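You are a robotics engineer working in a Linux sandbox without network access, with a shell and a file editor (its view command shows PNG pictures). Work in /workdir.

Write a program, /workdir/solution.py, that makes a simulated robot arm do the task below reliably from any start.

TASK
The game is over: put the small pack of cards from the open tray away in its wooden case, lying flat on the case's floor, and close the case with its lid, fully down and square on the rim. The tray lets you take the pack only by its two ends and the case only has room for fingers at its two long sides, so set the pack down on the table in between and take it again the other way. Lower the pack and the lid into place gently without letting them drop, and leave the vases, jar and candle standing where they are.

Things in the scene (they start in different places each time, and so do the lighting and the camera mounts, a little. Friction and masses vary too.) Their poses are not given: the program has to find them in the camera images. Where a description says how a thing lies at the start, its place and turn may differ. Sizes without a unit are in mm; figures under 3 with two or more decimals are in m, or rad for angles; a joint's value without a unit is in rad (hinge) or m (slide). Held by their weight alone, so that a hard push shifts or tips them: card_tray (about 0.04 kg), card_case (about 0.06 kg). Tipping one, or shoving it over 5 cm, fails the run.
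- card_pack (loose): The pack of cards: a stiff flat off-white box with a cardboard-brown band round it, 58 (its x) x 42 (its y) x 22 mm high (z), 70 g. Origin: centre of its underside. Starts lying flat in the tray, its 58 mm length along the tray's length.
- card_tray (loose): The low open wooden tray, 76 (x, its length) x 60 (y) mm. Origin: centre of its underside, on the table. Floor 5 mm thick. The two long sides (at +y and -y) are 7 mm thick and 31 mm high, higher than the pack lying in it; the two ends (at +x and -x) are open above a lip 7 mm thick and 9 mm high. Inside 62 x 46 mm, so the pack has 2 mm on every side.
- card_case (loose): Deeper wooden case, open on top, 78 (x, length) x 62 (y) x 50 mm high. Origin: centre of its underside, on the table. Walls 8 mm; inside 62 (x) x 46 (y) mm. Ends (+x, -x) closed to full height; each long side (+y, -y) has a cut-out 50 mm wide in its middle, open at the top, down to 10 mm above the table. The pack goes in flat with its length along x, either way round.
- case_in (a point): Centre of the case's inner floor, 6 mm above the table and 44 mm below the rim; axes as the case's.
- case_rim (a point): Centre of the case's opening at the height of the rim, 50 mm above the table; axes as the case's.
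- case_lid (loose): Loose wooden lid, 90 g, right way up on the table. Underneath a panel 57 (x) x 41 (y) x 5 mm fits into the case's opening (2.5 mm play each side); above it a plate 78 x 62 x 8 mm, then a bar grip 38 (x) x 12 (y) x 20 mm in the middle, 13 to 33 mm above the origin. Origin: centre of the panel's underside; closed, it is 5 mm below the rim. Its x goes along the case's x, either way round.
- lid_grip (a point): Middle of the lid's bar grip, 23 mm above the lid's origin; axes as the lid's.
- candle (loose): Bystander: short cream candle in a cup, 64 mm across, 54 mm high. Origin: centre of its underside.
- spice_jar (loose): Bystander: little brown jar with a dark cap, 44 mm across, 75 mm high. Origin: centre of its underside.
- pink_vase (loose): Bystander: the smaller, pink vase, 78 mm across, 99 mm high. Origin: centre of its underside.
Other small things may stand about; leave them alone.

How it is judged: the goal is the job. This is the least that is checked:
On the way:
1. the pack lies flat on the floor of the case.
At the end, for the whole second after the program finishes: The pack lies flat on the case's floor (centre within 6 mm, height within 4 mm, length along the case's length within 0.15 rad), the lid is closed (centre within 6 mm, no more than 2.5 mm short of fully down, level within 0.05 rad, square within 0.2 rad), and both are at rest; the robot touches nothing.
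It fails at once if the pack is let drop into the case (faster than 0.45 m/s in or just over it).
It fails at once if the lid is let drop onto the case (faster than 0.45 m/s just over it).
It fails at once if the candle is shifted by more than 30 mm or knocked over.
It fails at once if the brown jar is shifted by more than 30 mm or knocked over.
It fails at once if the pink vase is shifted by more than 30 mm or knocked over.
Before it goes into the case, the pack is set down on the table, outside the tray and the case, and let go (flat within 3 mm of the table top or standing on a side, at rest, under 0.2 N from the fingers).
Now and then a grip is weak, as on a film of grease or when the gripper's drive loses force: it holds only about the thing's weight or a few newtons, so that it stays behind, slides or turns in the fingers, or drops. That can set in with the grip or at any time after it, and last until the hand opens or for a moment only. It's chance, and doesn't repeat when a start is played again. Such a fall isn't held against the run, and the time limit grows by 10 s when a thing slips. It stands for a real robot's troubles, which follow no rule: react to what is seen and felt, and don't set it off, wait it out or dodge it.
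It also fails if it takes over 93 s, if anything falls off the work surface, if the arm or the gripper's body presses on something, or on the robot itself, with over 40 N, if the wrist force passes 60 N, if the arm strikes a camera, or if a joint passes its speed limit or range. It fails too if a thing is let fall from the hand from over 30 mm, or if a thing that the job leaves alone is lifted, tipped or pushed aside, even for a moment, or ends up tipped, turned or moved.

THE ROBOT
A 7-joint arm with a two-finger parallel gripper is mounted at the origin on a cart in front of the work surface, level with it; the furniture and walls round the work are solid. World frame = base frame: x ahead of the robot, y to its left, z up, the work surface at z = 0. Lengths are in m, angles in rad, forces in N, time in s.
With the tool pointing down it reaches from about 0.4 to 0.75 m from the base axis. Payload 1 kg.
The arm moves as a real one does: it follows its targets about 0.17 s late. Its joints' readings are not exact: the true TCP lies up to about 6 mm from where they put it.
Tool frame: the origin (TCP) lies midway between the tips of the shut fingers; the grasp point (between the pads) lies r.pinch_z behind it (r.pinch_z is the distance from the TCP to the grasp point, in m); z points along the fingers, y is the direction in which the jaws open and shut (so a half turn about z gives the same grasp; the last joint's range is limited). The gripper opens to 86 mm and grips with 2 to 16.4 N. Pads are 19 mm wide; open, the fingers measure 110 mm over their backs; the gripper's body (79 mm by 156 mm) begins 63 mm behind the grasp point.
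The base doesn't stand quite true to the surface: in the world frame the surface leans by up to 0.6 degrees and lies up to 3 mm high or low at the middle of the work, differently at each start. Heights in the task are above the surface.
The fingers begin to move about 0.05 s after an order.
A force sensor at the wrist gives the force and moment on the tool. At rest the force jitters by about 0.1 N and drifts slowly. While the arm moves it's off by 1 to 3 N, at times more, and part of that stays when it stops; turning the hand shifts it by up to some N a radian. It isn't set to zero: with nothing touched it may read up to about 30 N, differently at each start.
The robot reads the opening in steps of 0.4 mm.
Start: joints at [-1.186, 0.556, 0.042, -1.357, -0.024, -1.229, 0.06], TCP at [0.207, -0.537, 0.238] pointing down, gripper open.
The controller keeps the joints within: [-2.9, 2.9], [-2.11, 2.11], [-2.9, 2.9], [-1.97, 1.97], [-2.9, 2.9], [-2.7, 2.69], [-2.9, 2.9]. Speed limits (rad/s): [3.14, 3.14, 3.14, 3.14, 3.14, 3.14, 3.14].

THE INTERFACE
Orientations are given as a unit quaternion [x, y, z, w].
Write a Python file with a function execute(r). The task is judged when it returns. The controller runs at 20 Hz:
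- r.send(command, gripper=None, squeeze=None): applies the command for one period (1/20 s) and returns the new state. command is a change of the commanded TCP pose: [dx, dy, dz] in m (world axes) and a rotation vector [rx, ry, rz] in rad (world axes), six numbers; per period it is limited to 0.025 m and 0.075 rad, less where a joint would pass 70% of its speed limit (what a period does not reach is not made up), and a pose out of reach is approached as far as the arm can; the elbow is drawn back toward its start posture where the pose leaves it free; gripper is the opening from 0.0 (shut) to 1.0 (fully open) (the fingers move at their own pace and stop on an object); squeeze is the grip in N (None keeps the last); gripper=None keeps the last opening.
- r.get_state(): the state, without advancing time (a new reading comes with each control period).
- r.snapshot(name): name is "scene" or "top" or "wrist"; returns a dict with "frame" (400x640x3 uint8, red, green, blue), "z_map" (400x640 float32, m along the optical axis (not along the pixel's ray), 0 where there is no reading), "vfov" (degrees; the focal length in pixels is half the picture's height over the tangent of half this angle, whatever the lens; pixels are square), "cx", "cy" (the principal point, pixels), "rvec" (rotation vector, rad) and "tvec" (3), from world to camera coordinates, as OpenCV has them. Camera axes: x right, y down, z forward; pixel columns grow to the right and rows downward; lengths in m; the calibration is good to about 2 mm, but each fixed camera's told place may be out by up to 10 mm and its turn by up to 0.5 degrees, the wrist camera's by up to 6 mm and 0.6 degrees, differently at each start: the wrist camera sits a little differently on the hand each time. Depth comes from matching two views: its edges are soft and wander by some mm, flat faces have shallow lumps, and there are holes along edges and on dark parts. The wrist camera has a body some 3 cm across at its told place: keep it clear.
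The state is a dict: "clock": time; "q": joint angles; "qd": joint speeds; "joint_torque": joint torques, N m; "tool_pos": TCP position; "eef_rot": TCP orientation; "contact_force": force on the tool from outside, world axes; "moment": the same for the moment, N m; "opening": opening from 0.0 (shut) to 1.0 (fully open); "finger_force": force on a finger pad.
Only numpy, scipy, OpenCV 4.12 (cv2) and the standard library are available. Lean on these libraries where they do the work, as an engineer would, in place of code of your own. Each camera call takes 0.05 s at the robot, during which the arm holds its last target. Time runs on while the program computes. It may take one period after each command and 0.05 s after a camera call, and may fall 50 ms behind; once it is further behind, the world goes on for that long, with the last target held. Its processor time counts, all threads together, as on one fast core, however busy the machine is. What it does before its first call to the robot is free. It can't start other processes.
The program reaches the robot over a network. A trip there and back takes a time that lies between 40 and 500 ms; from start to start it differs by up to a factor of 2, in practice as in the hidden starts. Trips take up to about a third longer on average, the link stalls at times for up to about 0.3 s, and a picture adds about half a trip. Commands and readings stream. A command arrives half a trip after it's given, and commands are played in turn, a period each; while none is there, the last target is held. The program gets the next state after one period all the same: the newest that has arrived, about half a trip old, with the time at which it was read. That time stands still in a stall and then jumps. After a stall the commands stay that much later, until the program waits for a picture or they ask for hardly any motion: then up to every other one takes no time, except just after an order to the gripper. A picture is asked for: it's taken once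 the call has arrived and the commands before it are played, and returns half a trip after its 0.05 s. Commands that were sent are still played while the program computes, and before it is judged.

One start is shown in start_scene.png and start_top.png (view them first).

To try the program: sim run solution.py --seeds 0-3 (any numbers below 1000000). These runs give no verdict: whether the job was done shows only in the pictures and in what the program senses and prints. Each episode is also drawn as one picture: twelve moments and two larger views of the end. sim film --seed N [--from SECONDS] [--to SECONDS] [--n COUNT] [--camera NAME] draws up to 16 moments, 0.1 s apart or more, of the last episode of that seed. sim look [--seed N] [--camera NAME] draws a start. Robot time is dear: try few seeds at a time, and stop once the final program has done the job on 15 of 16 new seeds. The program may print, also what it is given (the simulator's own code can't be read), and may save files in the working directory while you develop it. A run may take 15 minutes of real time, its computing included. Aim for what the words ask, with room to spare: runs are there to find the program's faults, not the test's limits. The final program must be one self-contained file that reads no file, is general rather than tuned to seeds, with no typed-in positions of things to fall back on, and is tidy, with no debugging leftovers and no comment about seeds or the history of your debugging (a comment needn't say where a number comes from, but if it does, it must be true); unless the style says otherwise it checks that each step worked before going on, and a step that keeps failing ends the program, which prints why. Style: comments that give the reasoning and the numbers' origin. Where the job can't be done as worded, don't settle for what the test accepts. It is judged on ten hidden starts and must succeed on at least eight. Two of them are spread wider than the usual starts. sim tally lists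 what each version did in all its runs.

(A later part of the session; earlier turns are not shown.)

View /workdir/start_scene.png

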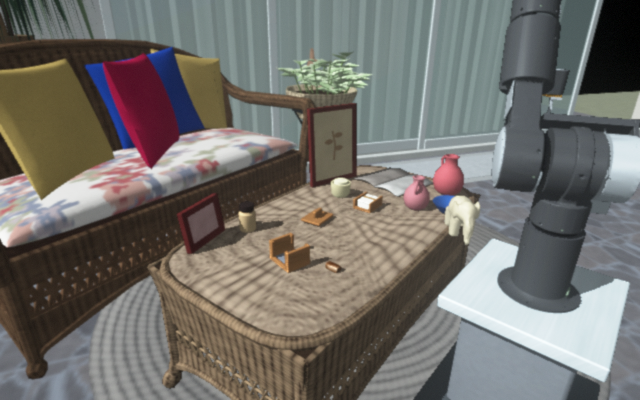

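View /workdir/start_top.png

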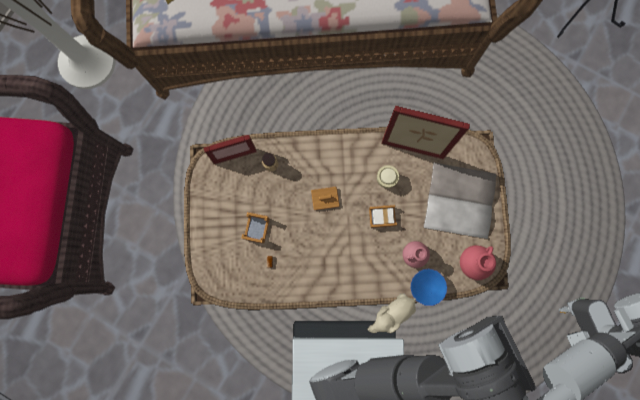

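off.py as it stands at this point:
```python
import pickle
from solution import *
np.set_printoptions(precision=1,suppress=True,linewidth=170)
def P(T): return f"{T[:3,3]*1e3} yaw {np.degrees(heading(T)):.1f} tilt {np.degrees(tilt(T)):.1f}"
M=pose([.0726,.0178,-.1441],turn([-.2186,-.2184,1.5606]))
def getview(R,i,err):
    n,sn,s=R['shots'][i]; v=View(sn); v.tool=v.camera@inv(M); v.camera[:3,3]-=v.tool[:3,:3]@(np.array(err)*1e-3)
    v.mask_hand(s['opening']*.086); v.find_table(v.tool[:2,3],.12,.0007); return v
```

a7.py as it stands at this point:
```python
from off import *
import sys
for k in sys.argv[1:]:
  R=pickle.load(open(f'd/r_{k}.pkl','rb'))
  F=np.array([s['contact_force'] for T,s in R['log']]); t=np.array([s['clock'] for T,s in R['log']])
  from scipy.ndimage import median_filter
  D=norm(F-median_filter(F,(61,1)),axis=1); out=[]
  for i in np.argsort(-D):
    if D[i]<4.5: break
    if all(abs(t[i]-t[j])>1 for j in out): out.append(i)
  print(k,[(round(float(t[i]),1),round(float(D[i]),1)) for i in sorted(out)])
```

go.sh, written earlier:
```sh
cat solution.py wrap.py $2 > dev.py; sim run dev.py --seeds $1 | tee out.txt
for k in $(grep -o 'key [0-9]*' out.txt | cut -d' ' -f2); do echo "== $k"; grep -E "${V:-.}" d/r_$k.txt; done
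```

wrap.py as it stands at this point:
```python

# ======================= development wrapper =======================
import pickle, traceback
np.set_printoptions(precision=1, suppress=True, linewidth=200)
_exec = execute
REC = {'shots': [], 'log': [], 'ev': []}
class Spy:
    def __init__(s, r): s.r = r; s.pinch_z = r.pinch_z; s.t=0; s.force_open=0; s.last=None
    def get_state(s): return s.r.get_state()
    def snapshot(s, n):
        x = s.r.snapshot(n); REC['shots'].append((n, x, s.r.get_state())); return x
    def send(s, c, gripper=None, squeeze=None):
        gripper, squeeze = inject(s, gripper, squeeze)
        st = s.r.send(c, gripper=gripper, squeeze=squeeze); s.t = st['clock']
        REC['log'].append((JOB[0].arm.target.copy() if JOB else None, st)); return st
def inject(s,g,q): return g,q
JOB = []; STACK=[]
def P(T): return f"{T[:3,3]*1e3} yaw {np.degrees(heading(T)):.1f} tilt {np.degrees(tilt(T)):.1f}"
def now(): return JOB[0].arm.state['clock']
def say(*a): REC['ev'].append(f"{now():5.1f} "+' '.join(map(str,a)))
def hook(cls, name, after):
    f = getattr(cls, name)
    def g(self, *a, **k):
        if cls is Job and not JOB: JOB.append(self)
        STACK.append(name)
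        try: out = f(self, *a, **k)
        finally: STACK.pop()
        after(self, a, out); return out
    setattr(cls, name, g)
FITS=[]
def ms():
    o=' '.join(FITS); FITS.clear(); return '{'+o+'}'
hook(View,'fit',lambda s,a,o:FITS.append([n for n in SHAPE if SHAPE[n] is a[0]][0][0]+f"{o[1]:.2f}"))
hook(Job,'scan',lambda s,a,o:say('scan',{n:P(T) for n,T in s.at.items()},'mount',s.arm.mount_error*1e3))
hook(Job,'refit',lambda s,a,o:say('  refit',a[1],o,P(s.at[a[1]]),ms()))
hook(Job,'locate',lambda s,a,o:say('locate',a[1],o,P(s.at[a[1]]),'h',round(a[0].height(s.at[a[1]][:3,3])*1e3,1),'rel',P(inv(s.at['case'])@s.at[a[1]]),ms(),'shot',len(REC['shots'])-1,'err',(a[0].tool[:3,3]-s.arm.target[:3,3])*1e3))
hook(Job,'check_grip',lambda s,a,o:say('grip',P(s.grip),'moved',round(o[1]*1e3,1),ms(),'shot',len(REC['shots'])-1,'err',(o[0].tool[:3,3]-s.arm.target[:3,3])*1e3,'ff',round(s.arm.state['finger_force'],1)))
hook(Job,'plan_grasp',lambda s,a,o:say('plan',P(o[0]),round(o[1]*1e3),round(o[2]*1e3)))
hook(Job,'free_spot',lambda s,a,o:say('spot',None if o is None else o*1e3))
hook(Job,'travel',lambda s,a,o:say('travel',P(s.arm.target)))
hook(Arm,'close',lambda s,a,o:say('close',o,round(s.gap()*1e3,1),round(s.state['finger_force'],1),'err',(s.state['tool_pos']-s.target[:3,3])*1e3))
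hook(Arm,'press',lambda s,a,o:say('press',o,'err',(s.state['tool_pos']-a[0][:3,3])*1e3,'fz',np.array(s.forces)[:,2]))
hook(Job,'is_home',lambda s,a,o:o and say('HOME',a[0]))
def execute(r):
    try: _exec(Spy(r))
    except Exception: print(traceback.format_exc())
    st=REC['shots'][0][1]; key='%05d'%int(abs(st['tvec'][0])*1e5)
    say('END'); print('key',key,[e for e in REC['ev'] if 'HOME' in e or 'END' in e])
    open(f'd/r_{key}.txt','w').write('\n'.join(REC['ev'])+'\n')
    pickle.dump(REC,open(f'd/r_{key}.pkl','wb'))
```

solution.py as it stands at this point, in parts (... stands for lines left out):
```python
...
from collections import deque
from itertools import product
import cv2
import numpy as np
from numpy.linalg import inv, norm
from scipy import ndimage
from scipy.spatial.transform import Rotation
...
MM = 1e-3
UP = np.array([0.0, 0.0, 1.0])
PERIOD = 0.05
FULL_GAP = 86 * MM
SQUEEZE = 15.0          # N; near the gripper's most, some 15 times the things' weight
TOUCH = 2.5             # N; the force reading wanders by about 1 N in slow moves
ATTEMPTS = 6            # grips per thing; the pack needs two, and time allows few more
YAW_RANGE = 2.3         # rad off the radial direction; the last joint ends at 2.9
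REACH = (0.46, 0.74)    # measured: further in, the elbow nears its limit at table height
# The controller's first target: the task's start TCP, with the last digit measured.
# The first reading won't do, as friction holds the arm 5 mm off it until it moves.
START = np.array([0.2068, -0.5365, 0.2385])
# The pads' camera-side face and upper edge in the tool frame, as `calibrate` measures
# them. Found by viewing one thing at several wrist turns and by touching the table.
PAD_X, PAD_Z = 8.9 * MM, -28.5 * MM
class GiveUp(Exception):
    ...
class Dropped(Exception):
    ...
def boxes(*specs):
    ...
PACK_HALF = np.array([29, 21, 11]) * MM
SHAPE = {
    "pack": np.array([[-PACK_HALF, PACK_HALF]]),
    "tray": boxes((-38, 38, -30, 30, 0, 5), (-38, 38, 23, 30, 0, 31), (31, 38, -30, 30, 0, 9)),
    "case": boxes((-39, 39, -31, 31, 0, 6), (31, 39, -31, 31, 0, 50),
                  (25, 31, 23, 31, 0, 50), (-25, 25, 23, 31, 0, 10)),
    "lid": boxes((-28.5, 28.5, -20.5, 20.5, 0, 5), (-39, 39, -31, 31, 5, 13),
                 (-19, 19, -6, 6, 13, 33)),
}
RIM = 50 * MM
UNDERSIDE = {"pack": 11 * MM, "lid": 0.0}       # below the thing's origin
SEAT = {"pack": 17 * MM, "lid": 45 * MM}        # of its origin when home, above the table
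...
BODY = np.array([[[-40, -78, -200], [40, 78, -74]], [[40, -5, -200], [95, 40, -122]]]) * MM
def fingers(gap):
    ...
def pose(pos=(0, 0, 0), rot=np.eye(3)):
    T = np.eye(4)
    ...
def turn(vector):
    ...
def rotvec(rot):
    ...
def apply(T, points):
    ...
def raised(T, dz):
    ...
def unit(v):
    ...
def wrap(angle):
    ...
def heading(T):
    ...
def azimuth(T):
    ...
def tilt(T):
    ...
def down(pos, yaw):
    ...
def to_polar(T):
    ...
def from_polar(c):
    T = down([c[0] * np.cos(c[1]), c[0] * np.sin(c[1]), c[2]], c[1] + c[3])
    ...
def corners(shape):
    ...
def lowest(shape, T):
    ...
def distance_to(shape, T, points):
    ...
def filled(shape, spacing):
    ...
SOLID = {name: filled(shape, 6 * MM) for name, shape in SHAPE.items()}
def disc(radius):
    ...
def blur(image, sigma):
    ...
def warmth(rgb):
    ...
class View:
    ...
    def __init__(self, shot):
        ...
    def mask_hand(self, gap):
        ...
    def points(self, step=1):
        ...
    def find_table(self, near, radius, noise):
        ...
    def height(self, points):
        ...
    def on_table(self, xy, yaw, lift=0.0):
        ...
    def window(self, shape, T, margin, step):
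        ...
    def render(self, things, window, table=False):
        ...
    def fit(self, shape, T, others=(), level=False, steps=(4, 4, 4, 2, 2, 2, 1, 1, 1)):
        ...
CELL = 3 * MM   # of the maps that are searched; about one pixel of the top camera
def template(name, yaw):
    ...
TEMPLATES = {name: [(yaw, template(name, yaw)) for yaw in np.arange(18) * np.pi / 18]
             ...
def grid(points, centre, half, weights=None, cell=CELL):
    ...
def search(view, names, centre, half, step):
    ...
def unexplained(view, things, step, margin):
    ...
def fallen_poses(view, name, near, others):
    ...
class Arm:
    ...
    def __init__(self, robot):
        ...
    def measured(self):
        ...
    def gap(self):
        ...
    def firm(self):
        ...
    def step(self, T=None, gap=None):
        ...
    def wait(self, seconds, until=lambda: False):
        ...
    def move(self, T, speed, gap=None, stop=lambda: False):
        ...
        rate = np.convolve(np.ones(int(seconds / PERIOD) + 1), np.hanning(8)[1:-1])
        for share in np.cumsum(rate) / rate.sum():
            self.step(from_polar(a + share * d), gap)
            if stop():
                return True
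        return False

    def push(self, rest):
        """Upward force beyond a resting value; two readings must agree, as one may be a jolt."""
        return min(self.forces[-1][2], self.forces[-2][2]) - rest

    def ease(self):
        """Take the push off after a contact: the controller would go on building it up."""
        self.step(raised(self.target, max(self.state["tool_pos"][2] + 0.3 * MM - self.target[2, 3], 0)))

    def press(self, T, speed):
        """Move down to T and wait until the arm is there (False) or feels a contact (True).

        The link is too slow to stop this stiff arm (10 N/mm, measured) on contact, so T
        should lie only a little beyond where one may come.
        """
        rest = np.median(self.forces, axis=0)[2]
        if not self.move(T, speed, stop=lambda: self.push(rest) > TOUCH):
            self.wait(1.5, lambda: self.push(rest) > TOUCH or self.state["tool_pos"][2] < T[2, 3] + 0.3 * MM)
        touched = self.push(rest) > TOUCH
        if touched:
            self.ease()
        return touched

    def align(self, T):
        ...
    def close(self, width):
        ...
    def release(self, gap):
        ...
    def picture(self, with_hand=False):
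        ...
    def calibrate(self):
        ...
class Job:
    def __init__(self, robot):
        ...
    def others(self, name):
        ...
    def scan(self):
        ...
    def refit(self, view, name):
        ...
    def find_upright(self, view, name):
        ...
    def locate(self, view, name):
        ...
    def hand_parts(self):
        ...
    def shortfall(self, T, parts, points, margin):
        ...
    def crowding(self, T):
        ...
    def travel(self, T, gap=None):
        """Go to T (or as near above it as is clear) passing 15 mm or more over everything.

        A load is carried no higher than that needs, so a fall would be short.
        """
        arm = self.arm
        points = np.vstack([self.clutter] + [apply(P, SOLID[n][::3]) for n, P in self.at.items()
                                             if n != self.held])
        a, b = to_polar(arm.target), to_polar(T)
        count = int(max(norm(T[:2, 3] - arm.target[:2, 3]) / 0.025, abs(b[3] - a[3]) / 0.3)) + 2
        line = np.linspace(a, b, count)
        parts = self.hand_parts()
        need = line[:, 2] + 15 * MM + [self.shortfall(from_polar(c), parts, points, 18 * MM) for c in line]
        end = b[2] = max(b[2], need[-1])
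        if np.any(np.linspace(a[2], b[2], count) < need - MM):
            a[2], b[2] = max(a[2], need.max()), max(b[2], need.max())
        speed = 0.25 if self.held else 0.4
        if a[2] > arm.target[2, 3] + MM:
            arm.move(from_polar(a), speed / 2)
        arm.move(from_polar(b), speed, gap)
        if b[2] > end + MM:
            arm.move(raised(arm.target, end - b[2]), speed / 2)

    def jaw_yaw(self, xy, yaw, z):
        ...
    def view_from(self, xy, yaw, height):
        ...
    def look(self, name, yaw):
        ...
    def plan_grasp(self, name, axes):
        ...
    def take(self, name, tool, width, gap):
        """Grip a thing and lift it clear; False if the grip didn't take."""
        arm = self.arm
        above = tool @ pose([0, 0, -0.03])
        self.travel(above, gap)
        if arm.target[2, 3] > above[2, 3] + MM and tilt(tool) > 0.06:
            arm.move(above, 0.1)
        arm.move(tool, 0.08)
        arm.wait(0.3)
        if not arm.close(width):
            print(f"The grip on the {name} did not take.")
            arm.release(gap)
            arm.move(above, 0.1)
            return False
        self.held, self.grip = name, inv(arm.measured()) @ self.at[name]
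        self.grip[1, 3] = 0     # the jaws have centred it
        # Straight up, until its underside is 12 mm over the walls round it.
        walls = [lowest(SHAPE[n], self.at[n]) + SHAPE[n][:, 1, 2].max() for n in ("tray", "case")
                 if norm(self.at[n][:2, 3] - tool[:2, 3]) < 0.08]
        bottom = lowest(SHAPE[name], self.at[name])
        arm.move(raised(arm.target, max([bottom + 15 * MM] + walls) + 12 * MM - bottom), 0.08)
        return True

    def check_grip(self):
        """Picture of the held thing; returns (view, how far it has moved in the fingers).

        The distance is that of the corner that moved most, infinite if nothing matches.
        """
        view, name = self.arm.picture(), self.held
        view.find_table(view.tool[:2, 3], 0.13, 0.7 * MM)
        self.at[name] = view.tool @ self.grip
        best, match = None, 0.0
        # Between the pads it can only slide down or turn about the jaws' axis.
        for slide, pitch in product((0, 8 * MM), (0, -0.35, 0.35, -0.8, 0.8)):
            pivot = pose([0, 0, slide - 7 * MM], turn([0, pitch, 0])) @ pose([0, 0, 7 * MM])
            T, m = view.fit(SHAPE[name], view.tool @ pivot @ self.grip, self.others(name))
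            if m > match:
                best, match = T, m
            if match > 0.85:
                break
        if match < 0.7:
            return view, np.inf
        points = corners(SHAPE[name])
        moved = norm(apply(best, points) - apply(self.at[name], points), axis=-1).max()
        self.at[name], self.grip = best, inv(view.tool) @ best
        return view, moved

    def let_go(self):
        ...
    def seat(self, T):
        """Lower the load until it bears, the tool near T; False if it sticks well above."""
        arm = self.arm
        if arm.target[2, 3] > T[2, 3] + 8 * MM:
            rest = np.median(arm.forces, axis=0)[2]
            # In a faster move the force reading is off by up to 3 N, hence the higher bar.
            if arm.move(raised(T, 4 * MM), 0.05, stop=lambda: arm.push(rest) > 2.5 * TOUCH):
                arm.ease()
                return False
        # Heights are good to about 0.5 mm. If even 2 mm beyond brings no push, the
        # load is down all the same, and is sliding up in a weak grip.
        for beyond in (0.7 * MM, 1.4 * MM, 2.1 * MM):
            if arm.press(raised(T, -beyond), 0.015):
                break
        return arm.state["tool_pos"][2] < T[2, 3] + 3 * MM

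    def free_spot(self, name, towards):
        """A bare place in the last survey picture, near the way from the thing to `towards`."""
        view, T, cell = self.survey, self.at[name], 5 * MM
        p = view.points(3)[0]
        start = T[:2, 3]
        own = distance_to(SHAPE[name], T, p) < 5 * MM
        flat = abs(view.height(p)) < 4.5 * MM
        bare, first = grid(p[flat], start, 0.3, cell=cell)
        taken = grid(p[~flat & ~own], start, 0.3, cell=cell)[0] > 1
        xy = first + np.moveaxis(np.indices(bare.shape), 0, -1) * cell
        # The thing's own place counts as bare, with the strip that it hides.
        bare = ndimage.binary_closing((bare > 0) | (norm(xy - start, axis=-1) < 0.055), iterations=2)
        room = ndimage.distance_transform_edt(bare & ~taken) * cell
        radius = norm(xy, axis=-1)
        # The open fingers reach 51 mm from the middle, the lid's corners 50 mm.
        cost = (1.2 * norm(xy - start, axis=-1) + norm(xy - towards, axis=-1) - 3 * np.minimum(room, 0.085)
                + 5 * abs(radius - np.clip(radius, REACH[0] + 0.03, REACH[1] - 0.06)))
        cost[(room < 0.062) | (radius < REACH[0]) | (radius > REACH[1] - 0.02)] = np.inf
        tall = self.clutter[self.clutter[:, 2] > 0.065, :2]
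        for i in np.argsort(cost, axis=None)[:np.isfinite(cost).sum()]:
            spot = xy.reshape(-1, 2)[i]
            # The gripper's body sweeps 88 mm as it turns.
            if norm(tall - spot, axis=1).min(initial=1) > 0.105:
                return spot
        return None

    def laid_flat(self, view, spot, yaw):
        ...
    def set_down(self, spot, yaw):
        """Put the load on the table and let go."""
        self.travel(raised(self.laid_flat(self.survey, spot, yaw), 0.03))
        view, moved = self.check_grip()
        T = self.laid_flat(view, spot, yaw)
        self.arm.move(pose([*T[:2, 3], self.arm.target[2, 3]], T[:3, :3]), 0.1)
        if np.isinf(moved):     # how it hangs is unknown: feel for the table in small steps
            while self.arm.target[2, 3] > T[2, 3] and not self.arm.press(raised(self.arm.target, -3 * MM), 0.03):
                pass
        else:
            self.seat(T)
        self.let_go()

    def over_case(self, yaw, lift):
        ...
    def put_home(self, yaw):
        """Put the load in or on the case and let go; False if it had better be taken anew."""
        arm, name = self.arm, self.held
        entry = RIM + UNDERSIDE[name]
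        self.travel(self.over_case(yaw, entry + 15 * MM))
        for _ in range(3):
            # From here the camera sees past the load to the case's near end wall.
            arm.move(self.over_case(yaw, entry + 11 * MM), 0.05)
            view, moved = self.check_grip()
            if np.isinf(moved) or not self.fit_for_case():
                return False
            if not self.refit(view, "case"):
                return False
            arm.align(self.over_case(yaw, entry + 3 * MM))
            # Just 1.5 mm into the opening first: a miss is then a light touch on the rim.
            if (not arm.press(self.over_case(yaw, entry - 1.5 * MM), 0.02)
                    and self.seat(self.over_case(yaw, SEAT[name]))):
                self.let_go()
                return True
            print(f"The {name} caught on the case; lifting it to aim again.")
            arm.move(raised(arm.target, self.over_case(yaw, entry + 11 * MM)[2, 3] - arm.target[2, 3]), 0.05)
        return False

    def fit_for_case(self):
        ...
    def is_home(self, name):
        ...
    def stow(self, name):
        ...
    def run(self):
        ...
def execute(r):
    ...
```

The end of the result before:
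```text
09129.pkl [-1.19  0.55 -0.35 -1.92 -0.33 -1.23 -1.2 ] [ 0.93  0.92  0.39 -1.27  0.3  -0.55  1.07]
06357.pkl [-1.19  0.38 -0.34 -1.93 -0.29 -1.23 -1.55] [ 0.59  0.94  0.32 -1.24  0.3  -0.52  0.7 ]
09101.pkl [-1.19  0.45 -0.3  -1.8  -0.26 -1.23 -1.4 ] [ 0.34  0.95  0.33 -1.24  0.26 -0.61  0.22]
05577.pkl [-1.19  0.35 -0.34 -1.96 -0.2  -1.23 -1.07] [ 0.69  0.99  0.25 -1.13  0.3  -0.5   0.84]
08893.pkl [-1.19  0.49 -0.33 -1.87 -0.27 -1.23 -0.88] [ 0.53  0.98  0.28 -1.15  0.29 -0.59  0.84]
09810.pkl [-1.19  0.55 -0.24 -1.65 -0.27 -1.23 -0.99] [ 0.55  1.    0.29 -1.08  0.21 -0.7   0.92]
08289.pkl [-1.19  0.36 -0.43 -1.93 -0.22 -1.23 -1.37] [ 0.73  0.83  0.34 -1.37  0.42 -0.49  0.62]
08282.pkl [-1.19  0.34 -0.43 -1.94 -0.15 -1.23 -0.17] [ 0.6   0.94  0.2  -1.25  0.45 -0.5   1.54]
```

```bash
cd /workdir; cat solution.py > probe.py; cat >> probe.py <<'E'
def execute(r):
    np.set_printoptions(precision=3,suppress=True,linewidth=200)
    a=Arm(r)
    for p,v in (((.5,.02,.24),.4),((.46,.02,.04),.2),((.44,.02,.03),.05),((.42,.02,.03),.05),((.40,.02,.03),.05),((.40,.02,.10),.1),((.46,.02,.10),.1),((.74,.05,.18),.25),((.78,.05,.18),.1)):
        a.move(down(p,0),v); a.wait(1.2); print(p,a.state['tool_pos'],round(tilt(a.measured()),3),a.state['q'])
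E
sim run probe.py --seeds 1; V='locate|grip|press|refit c' bash go.sh 9-12 | cut -c1-190
```

```text
seed 1: ran (21.72 s)
  peaks (forces smoothed over 0.04 s; joint_speed as a share of its limit): {'wrist_N': 1.75, 'joint_speed': 0.42}
  printed:
    (0.5, 0.02, 0.24) [0.5  0.02 0.24] 0.0 [-0.056  0.371  0.199 -1.649 -0.079 -1.129  0.165]
    (0.46, 0.02, 0.04) [0.458 0.02  0.039] 0.002 [ 0.11   0.644 -0.02  -1.931  0.022 -0.569  0.075]
    (0.44, 0.02, 0.03) [0.44 0.02 0.03] 0.0 [ 0.187  0.669 -0.123 -1.955  0.151 -0.527 -0.04 ]
    (0.42, 0.02, 0.03) [0.42 0.02 0.03] 0.0 [ 0.293  0.694 -0.269 -1.962  0.344 -0.529 -0.215]
    (0.4, 0.02, 0.03) [0.4  0.02 0.03] 0.0 [ 0.408  0.741 -0.439 -1.965  0.571 -0.56  -0.424]
    (0.4, 0.02, 0.1) [0.4  0.02 0.1 ] 0.0 [ 0.494  0.63  -0.55  -1.911  0.478 -0.733 -0.334]
    (0.46, 0.02, 0.1) [0.46 0.02 0.1 ] 0.0 [ 0.397  0.678 -0.456 -1.759  0.396 -0.797 -0.252]
    (0.74, 0.05, 0.18) [0.74 0.05 0.18] 0.001 [ 0.094  1.033  0.022 -0.606 -0.019 -1.503  0.107]
    (0.78, 0.05, 0.18) [0.779 0.05  0.18 ] 0.001 [ 0.024  1.166  0.518 -0.262 -0.48  -1.746  0.155]
seed 1 drawn, picture: /workdir/pics/film_17_1.png
1 run
seed 9: ran (41.18 s, 0.72 s of it while the program computed)
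  peaks (forces smoothed over 0.04 s; joint_speed as a share of its limit): {'wrist_N': 8.83, 'joint_speed': 0.43}
  printed:
    Done: the pack is in the case and the lid is closed.
    key 09369 [' 27.8 HOME pack', ' 39.7 HOME lid', ' 39.7 END']
seed 10: ran (45.58 s, 0.62 s of it while the program computed)
  peaks (forces smoothed over 0.04 s; joint_speed as a share of its limit): {'wrist_N': 13.34, 'joint_speed': 0.45}
  printed:
    Done: the pack is in the case and the lid is closed.
    key 07768 [' 31.4 HOME pack', ' 44.1 HOME lid', ' 44.1 END']
seed 11: ran (47.56 s, 0.56 s of it while the program computed)
  peaks (forces smoothed over 0.04 s; joint_speed as a share of its limit): {'wrist_N': 10.13, 'joint_speed': 0.36}
  printed:
    Done: the pack is in the case and the lid is closed.
    key 07693 [' 32.0 HOME pack', ' 46.1 HOME lid', ' 46.1 END']
seed 12: ran (42.69 s, 0.69 s of it while the program computed)
  peaks (forces smoothed over 0.04 s; joint_speed as a share of its limit): {'wrist_N': 5.23, 'joint_speed': 0.45}
  printed:
    Done: the pack is in the case and the lid is closed.
    key 06614 [' 28.5 HOME pack', ' 41.2 HOME lid', ' 41.2 END']
seed 9 drawn, picture: /workdir/pics/film_21_9.png
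seed 10 drawn, picture: /workdir/pics/film_21_10.png
seed 11 drawn, picture: /workdir/pics/film_21_11.png
seed 12 drawn, picture: /workdir/pics/film_21_12.png
4 run
== 09369
  3.7   refit case True [433.7  21.4   0.5] yaw 21.2 tilt 0.4 {c0.98}
  5.4 locate pack True [599.9 226.2  15.2] yaw 72.5 tilt 0.5 h 15.9 rel [229.  131.   14.3] yaw 51.3 tilt 0.2 {p0.97} shot 3 err [-0.7 -0.9 -1.9]
  8.8 grip [-1.8  0.2 -2.8] yaw -90.4 tilt 0.1 moved 2.0 {p0.98} shot 4 err [-0.4  0.1 -0.5] ff 15.0
 11.0 grip [-1.8  0.2 -3. ] yaw -90.2 tilt 0.1 moved 0.2 {p0.98} shot 5 err [ 0.7 -0.4  1.3] ff 15.0
 13.2 press True err [ 0.  -0.1  0.5] fz [-9.7 -8.8 -7.4 -6.8 -5.5 -4.6]
 16.5 locate pack True [563.8 104.4  10.7] yaw 21.7 tilt 0.3 h 10.9 rel [151.4  30.5   9.6] yaw 0.6 tilt 0.1 {p0.99} shot 6 err [ 1.  -0.7  0.9]
 19.6 grip [-0.2  0.1 -3.3] yaw 0.3 tilt 0.3 moved 1.4 {p0.98} shot 7 err [-0.3  0.  -0.5] ff 15.0
 22.0 grip [ 0.1  0.  -3.6] yaw 0.3 tilt 0.3 moved 0.4 {p0.98} shot 8 err [0.5 0.1 0.7] ff 15.0
 22.0   refit case True [432.9  20.9   0.9] yaw 20.9 tilt 0.4 {c0.95}
 23.5 press False err [-0.1 -0.   0.1] fz [-10.1  -9.8 -10.1 -10.2  -9.9  -9.7]
 25.4 press True err [ 0.2 -0.   0.8] fz [ -9.7 -10.   -9.   -6.8  -5.6  -4.7]
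 27.8   refit case True [433.4  20.8   0.6] yaw 21.3 tilt 0.4 {p0.96 c0.96}
 27.8 locate pack True [434.4  21.5  17.6] yaw 21.0 tilt 0.4 h 17.0 rel [ 1.4  0.2 17. ] yaw -0.3 tilt 0.2 {p0.97} shot 9 err [-1.1  1.1 -0.8]
 29.5 locate lid True [692.4 131.2  -1.2] yaw 77.7 tilt 0.3 h -0.3 rel [281.4   8.9  -3.1] yaw 56.4 tilt 0.6 {l0.97} shot 10 err [-0.5 -3.5  1.1]
 32.4 grip [-1.  -0.1 17.1] yaw 0.6 tilt 0.8 moved 1.8 {l0.94} shot 11 err [-0.5 -0.2 -0.9] ff 15.0
 35.3 grip [-0.9 -0.1 16.9] yaw 0.5 tilt 0.8 moved 0.3 {l0.95} shot 12 err [0.8 0.3 0.9] ff 15.0
 35.3   refit case True [433.   20.8   0.9] yaw 21.2 tilt 0.4 {c0.98}
 36.8 press False err [-0.1  0.1  0.2] fz [-10.  -10.3 -10.2 -10.   -9.9 -10. ]
 37.7 press True err [ 0.2 -0.2  0.6] fz [-10.3  -8.4  -8.1  -6.8  -6.6  -5.9]
 39.7   refit case True [433.2  20.5   0.7] yaw 21.4 tilt 0.4 {l0.95 c0.98}
 39.7 locate lid True [434.3  20.9  45.3] yaw 21.7 tilt 0.8 h 44.6 rel [ 1.3 -0.3 44.6] yaw 0.4 tilt 0.3 {l0.95} shot 13 err [-0.8 -0.6  0.4]
== 07768
  4.4   refit case True [510.  239.2   3.1] yaw 17.0 tilt 0.7 {c0.98}
  6.6 locate pack True [528.4 -95.8  17.7] yaw 73.3 tilt 0.4 h 16.0 rel [ -80.6 -325.5   18.4] yaw 56.2 tilt 0.6 {p0.98} shot 3 err [ 0.4  2.1 -0.9]
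 10.2 grip [-0.6  0.2 -3.2] yaw -90.2 tilt 0.2 moved 1.0 {p0.99} shot 4 err [-0.3 -0.  -0.4] ff 15.0
 12.6 grip [-0.6  0.4 -3.3] yaw -90.0 tilt 0.2 moved 0.3 {p0.99} shot 5 err [ 0.3 -0.1 -0.1] ff 15.0
 14.8 press True err [ 0.  -0.   0.6] fz [11.4 12.5 12.5 15.  16.  17.5]
 18.1 locate pack True [586.9  17.6  12.8] yaw 17.4 tilt 0.5 h 10.9 rel [   8.6 -234.4   12.4] yaw 0.3 tilt 0.2 {p1.00} shot 6 err [ 1.3 -1.1  1. ]
 21.3 grip [ 0.6  0.2 -3.5] yaw -0.1 tilt 0.2 moved 0.5 {p0.98} shot 7 err [-0.3 -0.  -0.5] ff 15.0
 24.2 grip [ 0.7  0.1 -3.7] yaw -0.0 tilt 0.3 moved 0.3 {p0.98} shot 8 err [ 0.7 -0.2  1.4] ff 15.0
 24.2   refit case True [510.  238.4   3.3] yaw 17.0 tilt 0.6 {c0.96}
 25.8 press False err [0.2 0.1 0.3] fz [12.  11.2 11.4 11.5 11.5 11.4]
 28.0 press False err [ 0.1 -0.   0.3] fz [13.6 13.9 14.  13.7 13.9 13.8]
 28.5 press False err [-0.1 -0.1  0.2] fz [14.  14.1 13.9 13.9 14.  14. ]
 29.0 press False err [-0.4 -0.2  0.2] fz [13.8 13.8 13.7 13.9 13.9 13.8]
 31.4   refit case True [510.  238.7   3.3] yaw 17.4 tilt 0.6 {p0.99 c0.98}
 31.4 locate pack True [510.9 239.1  20.2] yaw 17.6 tilt 0.5 h 17.0 rel [ 0.9  0.4 17. ] yaw 0.3 tilt 0.2 {p0.99} shot 9 err [-0.4  0.  -0.7]
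 33.5 locate lid True [623.5 158.1   2.2] yaw 104.3 tilt 0.2 h -0.2 rel [  84.3 -110.7   -0.1] yaw 86.9 tilt 0.6 {l0.97} shot 10 err [0.1 0.1 2.4]
 36.6 grip [-0.6  0.  14.2] yaw -179.8 tilt 0.5 moved 0.9 {l0.95} shot 11 err [-0.6 -0.1 -0.6] ff 15.0
 39.6 grip [-0.5  0.  16.3] yaw -179.9 tilt 0.6 moved 2.2 {l0.96} shot 12 err [-1.8 -0.7  0. ] ff 15.0
 39.6   refit case True [509.8 238.6   3.2] yaw 17.2 tilt 0.6 {c0.99}
 41.0 press False err [-0.2 -0.   0.2] fz [11.9 11.8 11.2 11.3 11.3 11.3]
 42.0 press True err [0.4 0.1 0.8] fz [13.4 12.4 13.7 13.9 14.4 15. ]
 44.1   refit case True [510.  238.8   3.3] yaw 17.0 tilt 0.6 {l0.96 c0.97}
 44.1 locate lid True [511.2 238.6  48. ] yaw -162.8 tilt 0.7 h 44.7 rel [ 1.1 -0.1 44.7] yaw -179.8 tilt 0.3 {l0.96} shot 13 err [0.6 0.4 1.2]
== 07693
  5.0   refit case True [559.9 321.3  -2.5] yaw 160.3 tilt 0.5 {c0.98}
  7.3 locate pack True [425.9 -82.7  13.8] yaw 85.1 tilt 1.2 h 15.9 rel [-10.1 425.6  13.5] yaw -75.2 tilt 0.7 {p0.99} shot 3 err [ 2.4  1.6 -0.2]
 10.9 grip [-1.5  0.4 -3.1] yaw -90.2 tilt 0.1 moved 1.7 {p0.99} shot 4 err [-0.4 -0.1 -0.4] ff 15.0
 13.6 grip [-1.4  0.4 -3.1] yaw -90.0 tilt 0.2 moved 0.3 {p0.99} shot 5 err [0.2 0.3 0.3] ff 15.0
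 15.8 press True err [-0.5 -0.1  0.3] fz [-6.4 -5.8 -5.1 -4.9 -4.5 -4. ]
 19.1 locate pack True [488.   38.2   9. ] yaw 160.2 tilt 0.9 h 10.9 rel [-27.8 290.8   9.5] yaw -0.1 tilt 0.4 {p0.99} shot 6 err [0.8 0.5 2. ]
 22.2 grip [-0.1  0.5 -3.6] yaw 180.0 tilt 0.4 moved 0.7 {p0.97} shot 7 err [-0.9 -0.9 -0.5] ff 15.0
 25.4 grip [-0.1  0.4 -3.6] yaw -180.0 tilt 0.2 moved 0.2 {p0.98} shot 8 err [1.1 0.7 0.2] ff 15.0
 25.4   refit case True [560.2 321.7  -2.4] yaw 160.2 tilt 0.6 {c0.96}
 27.4 press False err [ 0.  -0.1  0.1] fz [-7.7 -7.7 -7.6 -7.7 -7.7 -7.8]
 29.6 press True err [ 0.1 -0.   0.6] fz [-6.4 -5.8 -5.2 -4.6 -4.  -3.5]
 32.0   refit case True [560.2 321.5  -2.4] yaw 160.3 tilt 0.6 {p0.98 c0.97}
 32.0 locate pack True [560.8 321.2  14.5] yaw 160.1 tilt 0.9 h 16.9 rel [-0.8  0.2 16.9] yaw -0.2 tilt 0.3 {p0.98} shot 9 err [ 0.1 -0.5 -0.7]
 33.8 locate lid True [673.7  26.5  -1.3] yaw 11.2 tilt 1.1 h -0.2 rel [-206.2  239.6   -2. ] yaw -149.1 tilt 0.6 {l0.96} shot 10 err [0.5 2.  2.9]
 36.9 grip [ 0.3  0.2 16.7] yaw 0.2 tilt 0.9 moved 1.0 {l0.94} shot 11 err [-0.3 -0.1 -0.7] ff 15.0
 41.0 grip [ 0.4  0.2 16.6] yaw 0.3 tilt 0.9 moved 0.3 {l0.95} shot 12 err [ 0.  -0.2 -0. ] ff 15.0
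 41.0   refit case True [560.2 322.   -2.4] yaw 159.9 tilt 0.6 {c0.99}
 42.5 press False err [-0.1 -0.1  0.2] fz [-7.4 -7.7 -7.8 -7.8 -7.8 -8. ]
 43.8 press True err [0.2 0.1 0.6] fz [-6.3 -5.8 -5.5 -5.1 -5.1 -4.6]
 46.1   refit case True [560.1 321.6  -2.4] yaw 160.6 tilt 0.6 {l0.95 c0.98}
 46.1 locate lid True [560.7 321.7  42.3] yaw -20.0 tilt 0.8 h 44.7 rel [-0.9  0.1 44.7] yaw 179.5 tilt 0.3 {l0.95} shot 13 err [ 1.8 -0.5  2.2]
== 06614
  3.6   refit case True [472.3 -49.3   2.1] yaw 159.4 tilt 0.8 {c0.98}
  5.5 locate pack True [409.9 311.   16. ] yaw 63.5 tilt 0.7 h 15.9 rel [ 184.8 -315.6   14.9] yaw -96.0 tilt 0.5 {p0.97} shot 3 err [ 0.4 -1.1 -0.3]
  8.9 grip [ 0.4  0.4 -3.5] yaw -89.9 tilt 0.2 moved 0.7 {p0.97} shot 4 err [-0.4  0.1 -0.2] ff 15.0
 11.7 grip [ 0.1  0.3 -3.6] yaw -89.6 tilt 0.2 moved 0.4 {p0.98} shot 5 err [-2.3 -1.1 -0.2] ff 15.0
 13.9 press True err [-0.   0.   0.5] fz [-4.8 -2.  -2.4 -1.9 -1.  -0.5]
 17.0 locate pack True [433.  203.9  11.8] yaw 158.8 tilt 0.8 h 10.9 rel [ 125.6 -223.3   10.3] yaw -0.7 tilt 0.1 {p0.99} shot 6 err [0.3 1.4 2.7]
 20.0 grip [ 0.   0.1 -3.1] yaw 179.9 tilt 0.3 moved 0.5 {p0.99} shot 7 err [-0.6 -0.4 -0.5] ff 15.0
 22.8 grip [-0.   0.1 -3.1] yaw 179.9 tilt 0.4 moved 0.1 {p0.99} shot 8 err [0.6 0.3 1.3] ff 15.0
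 22.8   refit case True [472.  -50.1   2.4] yaw 159.4 tilt 0.7 {c0.97}
 24.2 press False err [-0.1 -0.1  0.2] fz [-4.6 -4.8 -5.2 -5.  -4.9 -4.9]
 26.2 press True err [-0.1  0.   0.6] fz [-4.7 -4.7 -2.9 -1.7 -1.4 -0.4]
 28.5   refit case True [472.2 -50.    2.3] yaw 159.7 tilt 0.8 {p0.99 c0.96}
 28.5 locate pack True [473.  -49.9  19.3] yaw 159.1 tilt 0.7 h 17.0 rel [-0.9 -0.4 17. ] yaw -0.6 tilt 0.2 {p0.99} shot 9 err [-0.4 -0.3 -0.3]
 30.3 locate lid True [605.7  47.    2.5] yaw 55.4 tilt 0.6 h -0.3 rel [ -91.6 -137.3   -1.4] yaw -104.3 tilt 0.2 {l0.97} shot 10 err [ 0.2 -2.3  1.7]
 33.4 grip [ 0.4 -0.1 16.7] yaw 0.2 tilt 0.5 moved 0.8 {l0.95} shot 11 err [-0.3  0.  -0.4] ff 15.0
 36.2 grip [ 0.4  0.1 16.6] yaw 0.1 tilt 0.6 moved 0.2 {l0.95} shot 12 err [0.6 0.4 1.6] ff 15.0
 36.2   refit case True [471.9 -50.3   2.3] yaw 159.5 tilt 0.7 {c1.00}
 38.1 press False err [ 0.  -0.   0.3] fz [-4.4 -5.1 -5.3 -4.9 -5.  -4.8]
 39.2 press True err [ 0.2 -0.1  0.5] fz [-4.6 -3.8 -3.3 -2.4 -2.  -1.6]
 41.2   refit case True [472.1 -49.7   2.3] yaw 159.7 tilt 0.8 {l0.95 c0.99}
 41.2 locate lid True [472.4 -50.5  47.1] yaw -20.8 tilt 1.0 h 44.7 rel [-1.1  0.5 44.7] yaw 179.6 tilt 0.2 {l0.95} shot 13 err [1.4 0.3 1.7]
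```

```bash
cd /workdir; cat > a9.py <<'E'
from off import *
def bev(sh,b):
    out=[]
    for lo,hi in sh:
        for k in range(3):
            d=np.full(3,b); d[k]=0; out.append([lo+d,hi-d])
    return np.array(out)
import re
for key in ('07768','07693','06614'):
  R=pickle.load(open(f'd/r_{key}.pkl','rb')); L=open(f'd/r_{key}.txt').read()
  err=[float(x) for x in re.search(r'mount \[(.*?)\]',L).group(1).split()]
  m=re.findall(r'refit case True \[(.*?)\] yaw (\S+)',L)[-1]; xy=np.array([float(x) for x in m[0].split()])*1e-3; yaw=np.radians(float(m[1]))
  for i,name,G in ((8,'pack',down([0,0,-.0034],0)),(9,'pack',None),(12,'lid',down([0,0,.0165],0)),(13,'lid',None)):
    v=getview(R,i,err); out=[]
    for b in (0,.0006,.0012):
        S={n:bev(SHAPE[n],b*(.5 if n=='pack' else 1)) if b else SHAPE[n] for n in SHAPE}
        C=v.on_table(xy,yaw); 
        if C[:3,0]@v.tool[:3,0]<0: C=v.on_table(xy,yaw+np.pi)
        T=v.tool@G if G is not None else raised(C,SEAT[name])
        for it in range(2):
            T,m1=v.fit(S[name],T,[(S['case'],C)],steps=(2,2,1,1,1)); C,m2=v.fit(S['case'],C,[(S[name],T)],True,steps=(2,2,1,1,1))
        d=inv(C)@T; out.append(f"{d[:3,3]*1e3} t{np.degrees(tilt(d)):.1f} {m1:.2f} {m2:.2f}")
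    print(key,i,name,' | '.join(out))
E
python3 a9.py; python3 a7.py 07768 07693 09369
```

```text
07768 8 pack [ 1.   0.4 73.3] t0.1 0.98 0.96 | [ 1.   0.5 73.4] t0.1 0.99 0.99 | [ 1.   0.5 73.4] t0.1 1.00 0.99
07768 9 pack [ 0.9  0.3 17. ] t0.2 0.99 0.98 | [ 0.7  0.3 17. ] t0.1 0.99 0.99 | [ 0.5  0.3 17. ] t0.1 1.00 0.99
07768 12 lid [-1.6 -0.1 59. ] t0.1 0.96 0.99 | [-1.5 -0.2 59. ] t0.1 0.97 1.00 | [-1.4 -0.3 59. ] t0.1 0.99 1.00
07768 13 lid [ 1.1 -0.1 44.7] t0.3 0.96 0.97 | [ 1.   0.1 44.8] t0.2 0.97 0.99 | [ 0.9  0.3 44.8] t0.2 0.98 1.00
07693 8 pack [ 0.9  0.6 72.1] t0.1 0.98 0.96 | [ 0.8  0.6 72.1] t0.2 0.99 0.98 | [ 0.9  0.6 72.1] t0.2 0.99 0.99
07693 9 pack [ 0.8 -0.2 16.9] t0.3 0.98 0.98 | [ 0.7 -0.3 16.9] t0.3 0.99 0.99 | [ 0.4 -0.4 16.9] t0.3 0.99 0.99
07693 12 lid [ 0.5 -0.7 61.1] t0.1 0.95 0.99 | [ 0.5 -0.8 61.1] t0.1 0.97 1.00 | [ 0.6 -0.8 61.1] t0.1 0.98 1.00
07693 13 lid [ 0.8 -0.1 44.7] t0.2 0.95 0.98 | [ 0.7 -0.1 44.7] t0.2 0.96 1.00 | [ 0.8 -0.  44.7] t0.2 0.98 1.00
06614 8 pack [ 0.4  1.2 73.1] t0.2 0.99 0.97 | [ 0.4  1.2 73.1] t0.2 0.99 0.99 | [ 0.4  1.2 73.2] t0.2 1.00 0.99
06614 9 pack [ 0.9  0.4 17. ] t0.3 0.99 0.96 | [ 0.7  0.4 17. ] t0.2 0.99 0.99 | [ 0.5  0.4 17. ] t0.2 1.00 0.99
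06614 12 lid [ 0.7  0.8 62.6] t0.2 0.95 1.00 | [ 0.7  0.7 62.7] t0.2 0.97 1.00 | [ 0.7  0.7 62.7] t0.2 0.98 1.00
06614 13 lid [ 1.1 -0.5 44.7] t0.2 0.95 0.99 | [ 1.  -0.2 44.8] t0.2 0.97 1.00 | [ 1.  -0.1 44.8] t0.1 0.99 1.00
07768 [(15.1, 13.4), (35.3, 7.5), (42.3, 4.5)]
07693 [(16.0, 5.3), (21.3, 10.5), (29.8, 6.4)]
09369 [(13.5, 9.0), (25.6, 6.9), (37.9, 5.0)]
```

```bash
cd /workdir; python3 - <<'E'
s=open('solution.py').read()
def rep(a,b):
    global s
    assert a in s,a
    s=s.replace(a,b)
rep('REACH = (0.46, 0.74)    # measured: further in, the elbow nears its limit at table height','REACH = (0.44, 0.75)    # the task\'s, but for the inner 4 cm, where the elbow has to swing aside')
rep("REACH[0] + 0.03, REACH[1] - 0.06","REACH[0] + 0.05, REACH[1] - 0.07")
rep("(radius > REACH[1] - 0.02)","(radius > REACH[1])")
rep('''    def press(self, T, speed):''','''    def press(self, T, speed, rest):''')
rep('''        should lie only a little beyond where one may come.
        """
        rest = np.median(self.forces, axis=0)[2]
''','''        should lie only a little beyond where one may come.
        """
''')
rep('''    def push(self, rest):''','''    def rest(self):
        """The vertical force reading just now; the sensor has no fixed zero."""
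        return np.median(self.forces, axis=0)[2]

    def push(self, rest):''')
rep("            rest = np.median(arm.forces, axis=0)[2]\n","            rest = arm.rest()\n")
rep('''        for beyond in (0.7 * MM, 1.4 * MM, 2.1 * MM):
            if arm.press(raised(T, -beyond), 0.015):''','''        rest = arm.rest()
        for beyond in (0.7 * MM, 1.4 * MM, 2.1 * MM):
            if arm.press(raised(T, -beyond), 0.015, rest):''')
rep("entry - 1.5 * MM), 0.02)","entry - 1.5 * MM), 0.02, arm.rest())")
rep('''        self.travel(raised(self.laid_flat(self.survey, spot, yaw), 0.03))''','''        arm = self.arm
        self.travel(raised(self.laid_flat(self.survey, spot, yaw), 0.03))''')
rep('''        self.arm.move(pose([*T[:2, 3], self.arm.target[2, 3]], T[:3, :3]), 0.1)''','''        arm.move(pose([*T[:2, 3], arm.target[2, 3]], T[:3, :3]), 0.1)''')
rep('''            while self.arm.target[2, 3] > T[2, 3] and not self.arm.press(raised(self.arm.target, -3 * MM), 0.03):
                pass
''','''            rest = arm.rest()
            while arm.target[2, 3] > T[2, 3]:
                if arm.press(raised(arm.target, -3 * MM), 0.03, rest):
                    break
''')
open('solution.py','w').write(s)
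E
cat > inj.py <<'E'
DONE=set(); CNT=[0]
def inject(s,g,q):
    if CNT[0]>0:
        CNT[0]-=1
        return (0.0 if CNT[0]==0 else None),q
    if not JOB or not JOB[0].held or not JOB[0].arm.width: return g,q
    j=JOB[0]; p=j.arm.target[:2,3]
    for i,(name,ref,lo,hi,where) in enumerate(SCEN):
        if i in DONE or j.held!=name or where not in STACK: continue
        if where=='check_grip' and 'put_home' not in STACK: continue
        if lo<=norm(p-j.at[ref][:2,3])*1e3<=hi:
            DONE.add(i); CNT[0]=6; say('INJECT',SCEN[i]); return (j.arm.width+.006)/.086,q
    return g,q
hook(Job,'put_home',lambda s,a,o:say('put_home',o))
E
(cat inj.py; echo "SCEN=[('pack','tray',45,70,'travel'),('lid','case',0,8,'check_grip')]") > i1.py
(cat inj.py; echo "SCEN=[('pack','case',0,16,'travel'),('lid','case',0,45,'travel')]") > i2.py
(cat inj.py; echo "SCEN=[('pack','case',0,8,'check_grip'),('lid','case',0,12,'travel')]") > i3.py
for i in 1 2 3; do V='locate|grip|INJ|plan|put_home' bash go.sh $((12+i)) i$i.py | cut -c1-210; done
```

```text
seed 13: ran (37.73 s, 0.69 s of it while the program computed)
  peaks (forces smoothed over 0.04 s; joint_speed as a share of its limit): {'wrist_N': 14.26, 'joint_speed': 0.43}
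  printed:
    The pack slipped from the fingers.
    The lid slipped from the fingers.
    Done: the pack is in the case and the lid is closed.
    key 10238 [' 27.1 HOME pack', ' 36.3 HOME lid', ' 36.3 END']
seed 13 drawn, picture: /workdir/pics/film_22_13.png
1 run
== 10238
  5.5 locate pack True [473.1 303.9  18.8] yaw 78.2 tilt 0.1 h 15.8 rel [ 200.3 -291.6   19.2] yaw -75.2 tilt 0.3 {p0.98} shot 3 err [-0.6 -0.6 -2. ]
  5.5 plan [473.1 303.9  15.8] yaw -11.8 tilt 0.2 58 74
  9.2 grip [-0.3 -0.3 -2.9] yaw -90.0 tilt 0.3 moved 2.1 {p0.97} shot 4 err [-0.2 -0.5 -0.3] ff 15.0
 10.0 INJECT ('pack', 'tray', 45, 70, 'travel')
 12.3 locate pack True [438.8 228.4  12.8] yaw -52.4 tilt 0.8 h 10.7 rel [ 197.3 -208.8   12.8] yaw 154.2 tilt 0.9 {p0.99} shot 5 err [-0.  -0.7  0.4]
 12.3 plan [438.8 228.4   9.8] yaw 127.6 tilt 0.6 42 58
 16.6 grip [0.9 0.1 1.9] yaw -179.9 tilt 0.7 moved 5.2 {p0.98} shot 6 err [-0.2  0.  -0.2] ff 15.0
 20.5 grip [0.9 0.1 2.1] yaw -180.0 tilt 0.6 moved 0.2 {p0.98} shot 7 err [ 0.2 -0.3 -0.1] ff 15.0
 25.8 put_home True
 27.1 locate pack True [522.7 -47.5  18.3] yaw 154.1 tilt 0.5 h 16.8 rel [-1.3  0.2 16.8] yaw 0.6 tilt 0.2 {p0.99} shot 8 err [-0.5 -1.7 -0.1]
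 28.7 locate lid True [648.3 174.4   1.2] yaw 23.9 tilt 0.6 h -0.4 rel [ -14.3 -254.5    0.5] yaw -129.5 tilt 0.5 {l0.96} shot 9 err [ 0.5 -3.3  1.5]
 28.7 plan [648.1 174.4  18.2] yaw 23.9 tilt 0.4 12 28
 31.7 grip [-0.1 -0.  17.3] yaw 0.4 tilt 1.0 moved 2.1 {l0.94} shot 10 err [-0.3 -0.  -0.4] ff 15.0
 34.1 INJECT ('lid', 'case', 0, 8, 'check_grip')
 34.7 grip [ 1.5  1.3 35.4] yaw 0.0 tilt 1.5 moved 18.7 {l0.94} shot 11 err [ 0.4 -0.4  1.4] ff 0.0
 34.7 put_home False
 36.3 locate lid True [523.4 -48.7  45.9] yaw -26.3 tilt 0.7 h 44.4 rel [-2.7  1.6 44.4] yaw 180.0 tilt 0.3 {l0.94} shot 12 err [ 0.7 -0.2  0.5]
seed 14: ran (84.52 s, 1.14 s of it while the program computed)
  peaks (forces smoothed over 0.04 s; joint_speed as a share of its limit): {'wrist_N': 7.56, 'joint_speed': 0.47}
  printed:
    The pack slipped from the fingers.
    The lid slipped from the fingers.
    The lid slipped from the fingers.
    Done: the pack is in the case and the lid is closed.
    key 10027 [' 58.2 HOME pack', ' 83.0 HOME lid', ' 83.0 END']
seed 14 drawn, picture: /workdir/pics/film_23_14.png
1 run
== 10027
  6.0 locate pack True [521.3 272.6  15.8] yaw 105.9 tilt 0.8 h 15.8 rel [-44.4 309.9  15.3] yaw 95.4 tilt 0.1 {p0.98} shot 3 err [ 2.  -1.1 -1.1]
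  6.0 plan [521.3 272.6  12.8] yaw 15.9 tilt 0.6 58 74
  9.7 grip [ 1.4  0.  -4.1] yaw -90.2 tilt 0.3 moved 0.9 {p0.98} shot 4 err [-0.2 -0.  -0.4] ff 15.0
 12.4 grip [ 1.4  0.  -4.1] yaw -90.3 tilt 0.3 moved 0.1 {p0.98} shot 5 err [-2.8 -0.3 -0.2] ff 15.0
 17.9 locate pack True [529.7  55.1  11.9] yaw -169.2 tilt 0.7 h 10.9 rel [-75.2  95.1  10.9] yaw -179.8 tilt 0.1 {p1.00} shot 6 err [1.2 0.7 2.6]
 17.9 plan [529.7  55.1   8.9] yaw 10.8 tilt 0.7 42 58
 21.2 grip [-0.2 -0.1 -4.5] yaw -179.9 tilt 0.3 moved 1.0 {p0.99} shot 7 err [-0.6 -0.1 -0.5] ff 15.0
 22.4 INJECT ('pack', 'case', 0, 16, 'travel')
 24.7 locate pack True [619.9 -10.5  39.5] yaw -83.1 tilt 85.9 h 37.8 rel [ 0.  14.2 37.8] yaw -87.2 tilt 86.4 {p0.99} shot 8 err [ 0.2 -0.1 -0.3]
 24.7 plan [620.2 -12.6  54.4] yaw 36.9 tilt 8.2 42 58
 28.5 grip [-0.5 -0.1 15.1] yaw -95.9 tilt 90.0 moved 1.0 {p1.00} shot 9 err [-0.   0.1 -0.3] ff 15.0
 32.1 grip [-0.5  0.3 15. ] yaw -122.2 tilt 89.8 moved 0.5 {p0.99} shot 10 err [ 1.8 -2.4  2.9] ff 15.0
 44.4 locate pack True [634.8  66.6  12.4] yaw -83.6 tilt 0.6 h 10.9 rel [26.3 87.8 10.9] yaw -92.2 tilt 0.1 {p1.00} shot 11 err [0.6 1.2 1.9]
 44.4 plan [634.9  66.6   9.4] yaw 96.4 tilt 0.7 42 58
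 48.8 grip [-0.7 -0.1 -2.8] yaw 179.9 tilt 0.3 moved 0.6 {p0.98} shot 12 err [-0.2  0.2 -0.4] ff 15.0
 51.9 grip [-0.7 -0.1 -2.9] yaw 179.8 tilt 0.4 moved 0.1 {p0.99} shot 13 err [ 0.1 -0.5 -0.5] ff 15.0
 56.9 put_home True
 58.2 locate pack True [623.6 -24.6  18.7] yaw -170.7 tilt 0.8 h 16.9 rel [ 0.8 -0.  16.9] yaw -179.6 tilt 0.2 {p0.98} shot 14 err [-0.2  0.1 -0.7]
 59.9 locate lid True [570.6 165.7   0.4] yaw 51.4 tilt 0.6 h -0.3 rel [-22.4 196.2  -0.6] yaw 42.5 tilt 0.3 {l0.97} shot 15 err [1.6 0.5 1.3]
 59.9 plan [570.5 165.6  17.4] yaw 51.4 tilt 0.5 12 28
 63.1 grip [ 0.7 -0.2 16.5] yaw 0.3 tilt 0.7 moved 1.4 {l0.95} shot 16 err [-0.2 -0.  -0.4] ff 15.0
 64.5 INJECT ('lid', 'case', 0, 45, 'travel')
 66.7 locate lid True [607.4  32.4   1.2] yaw 10.1 tilt 1.3 h -0.4 rel [-5.5 63.  -0.4] yaw 0.3 tilt 0.6 {l0.93} shot 17 err [ 0.6 -0.2  0.5]
 66.7 plan [607.   32.5  18.1] yaw 10.1 tilt 0.7 12 28
 71.2 locate lid True [604.5  32.7   1.1] yaw 9.8 tilt 0.9 h -0.3 rel [-8.1 63.4 -0.3] yaw -0.0 tilt 0.2 {l0.96} shot 18 err [ 0.2 -0.1  0.1]
 71.2 plan [604.3  32.8  18.1] yaw 9.8 tilt 0.7 12 28
 74.9 grip [-1.1 -0.3 17.5] yaw 0.2 tilt 0.8 moved 1.6 {l0.94} shot 19 err [-0.3 -0.  -0.3] ff 13.2
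 76.9 grip [-1.1 -0.2 17.4] yaw 0.3 tilt 0.8 moved 0.2 {l0.95} shot 20 err [0.8 0.1 0.8] ff 13.2
 82.0 put_home True
 83.0 locate lid True [624.3 -28.6  46.5] yaw 9.9 tilt 0.9 h 44.7 rel [ 1.4 -0.7 44.7] yaw 0.4 tilt 0.3 {l0.97} shot 21 err [1.2 0.3 2.3]
seed 15: ran (45.71 s, 0.82 s of it while the program computed)
  peaks (forces smoothed over 0.04 s; joint_speed as a share of its limit): {'wrist_N': 8.2, 'joint_speed': 0.51}
  printed:
    The pack slipped from the fingers.
    The lid slipped from the fingers.
    Done: the pack is in the case and the lid is closed.
    key 09323 [' 25.2 HOME pack', ' 44.3 HOME lid', ' 44.3 END']
seed 15 drawn, picture: /workdir/pics/film_24_15.png
1 run
== 09323
  6.1 locate pack True [449.   -3.7  13.6] yaw 53.7 tilt 0.6 h 15.9 rel [ 29.1 250.6  17.6] yaw -118.0 tilt 0.8 {p0.98} shot 3 err [ 0.7  1.2 -0.2]
  6.1 plan [449.   -3.6  10.6] yaw -36.3 tilt 0.9 58 74
  9.6 grip [ 1.3 -0.3 -2.7] yaw -89.9 tilt 0.1 moved 1.7 {p0.97} shot 4 err [-0.6 -0.1 -0.7] ff 15.0
 12.7 grip [ 1.2  0.  -2.7] yaw -89.9 tilt 0.1 moved 0.4 {p0.97} shot 5 err [ 0.  -0.   0.3] ff 15.0
 18.0 locate pack True [511.5  89.3   9.6] yaw 171.1 tilt 0.5 h 10.9 rel [-19.3 149.7  12.2] yaw -0.5 tilt 0.4 {p0.99} shot 6 err [1.1 0.8 2.4]
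 18.0 plan [511.5  89.4   6.6] yaw -8.9 tilt 0.7 42 58
 21.1 grip [ 0.4  0.  -4. ] yaw 179.3 tilt 0.3 moved 0.5 {p0.98} shot 7 err [-0.7 -0.2 -0.7] ff 15.0
 22.9 INJECT ('pack', 'case', 0, 8, 'check_grip')
 23.6 grip [-7.5  2.8 52.2] yaw 174.2 tilt 0.8 moved 57.6 {p0.33 p0.27 p0.72 p0.21 p0.34 p0.82 p0.74 p0.83 p0.59 p0.75} shot 8 err [1.4 2.9 1.2] ff 0.0
 23.6 put_home False
 25.2 locate pack True [514.6 237.6  16.8] yaw 169.5 tilt 0.8 h 17.0 rel [-0.6  1.9 17. ] yaw -0.9 tilt 0.2 {p0.99} shot 9 err [ 0.6 -0.8 -0.1]
 27.0 locate lid True [597.7  22.8  -1.9] yaw 52.5 tilt 0.2 h -0.3 rel [-118.2  200.2    1.5] yaw -118.0 tilt 0.6 {l0.95} shot 10 err [1.  3.7 3.4]
 27.0 plan [597.7  22.7  15.1] yaw 52.5 tilt 0.2 12 28
 30.0 grip [ 1.7 -0.3 16.2] yaw 0.6 tilt 0.6 moved 0.9 {l0.94} shot 11 err [-0.3  0.  -0.6] ff 15.0
 31.7 INJECT ('lid', 'case', 0, 12, 'travel')
 33.7 locate lid True [525.2 233.7  40.5] yaw -3.1 tilt 26.7 h 40.7 rel [-12.5   3.4  40.7] yaw -172.6 tilt 26.8 {l0.92} shot 12 err [ 0.5 -0.7  0.1]
 33.7 plan [517.6 234.4  55.7] yaw -3.1 tilt 26.7 12 28
 37.3 grip [ 0.4 -0.3 16.6] yaw 0.4 tilt 0.0 moved 0.9 {l0.95} shot 13 err [-0.3 -0.  -0.7] ff 15.0
 39.7 grip [ 0.4 -0.4 16.5] yaw 0.2 tilt 0.1 moved 0.2 {l0.95} shot 14 err [ 0.1 -0.  -0.2] ff 15.0
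 43.4 put_home True
 44.3 locate lid True [512.  239.2  44.5] yaw -10.8 tilt 0.7 h 44.6 rel [-1.3  0.2 44.6] yaw -179.6 tilt 0.3 {l0.94} shot 15 err [ 0.6 -0.4  1.1]
```

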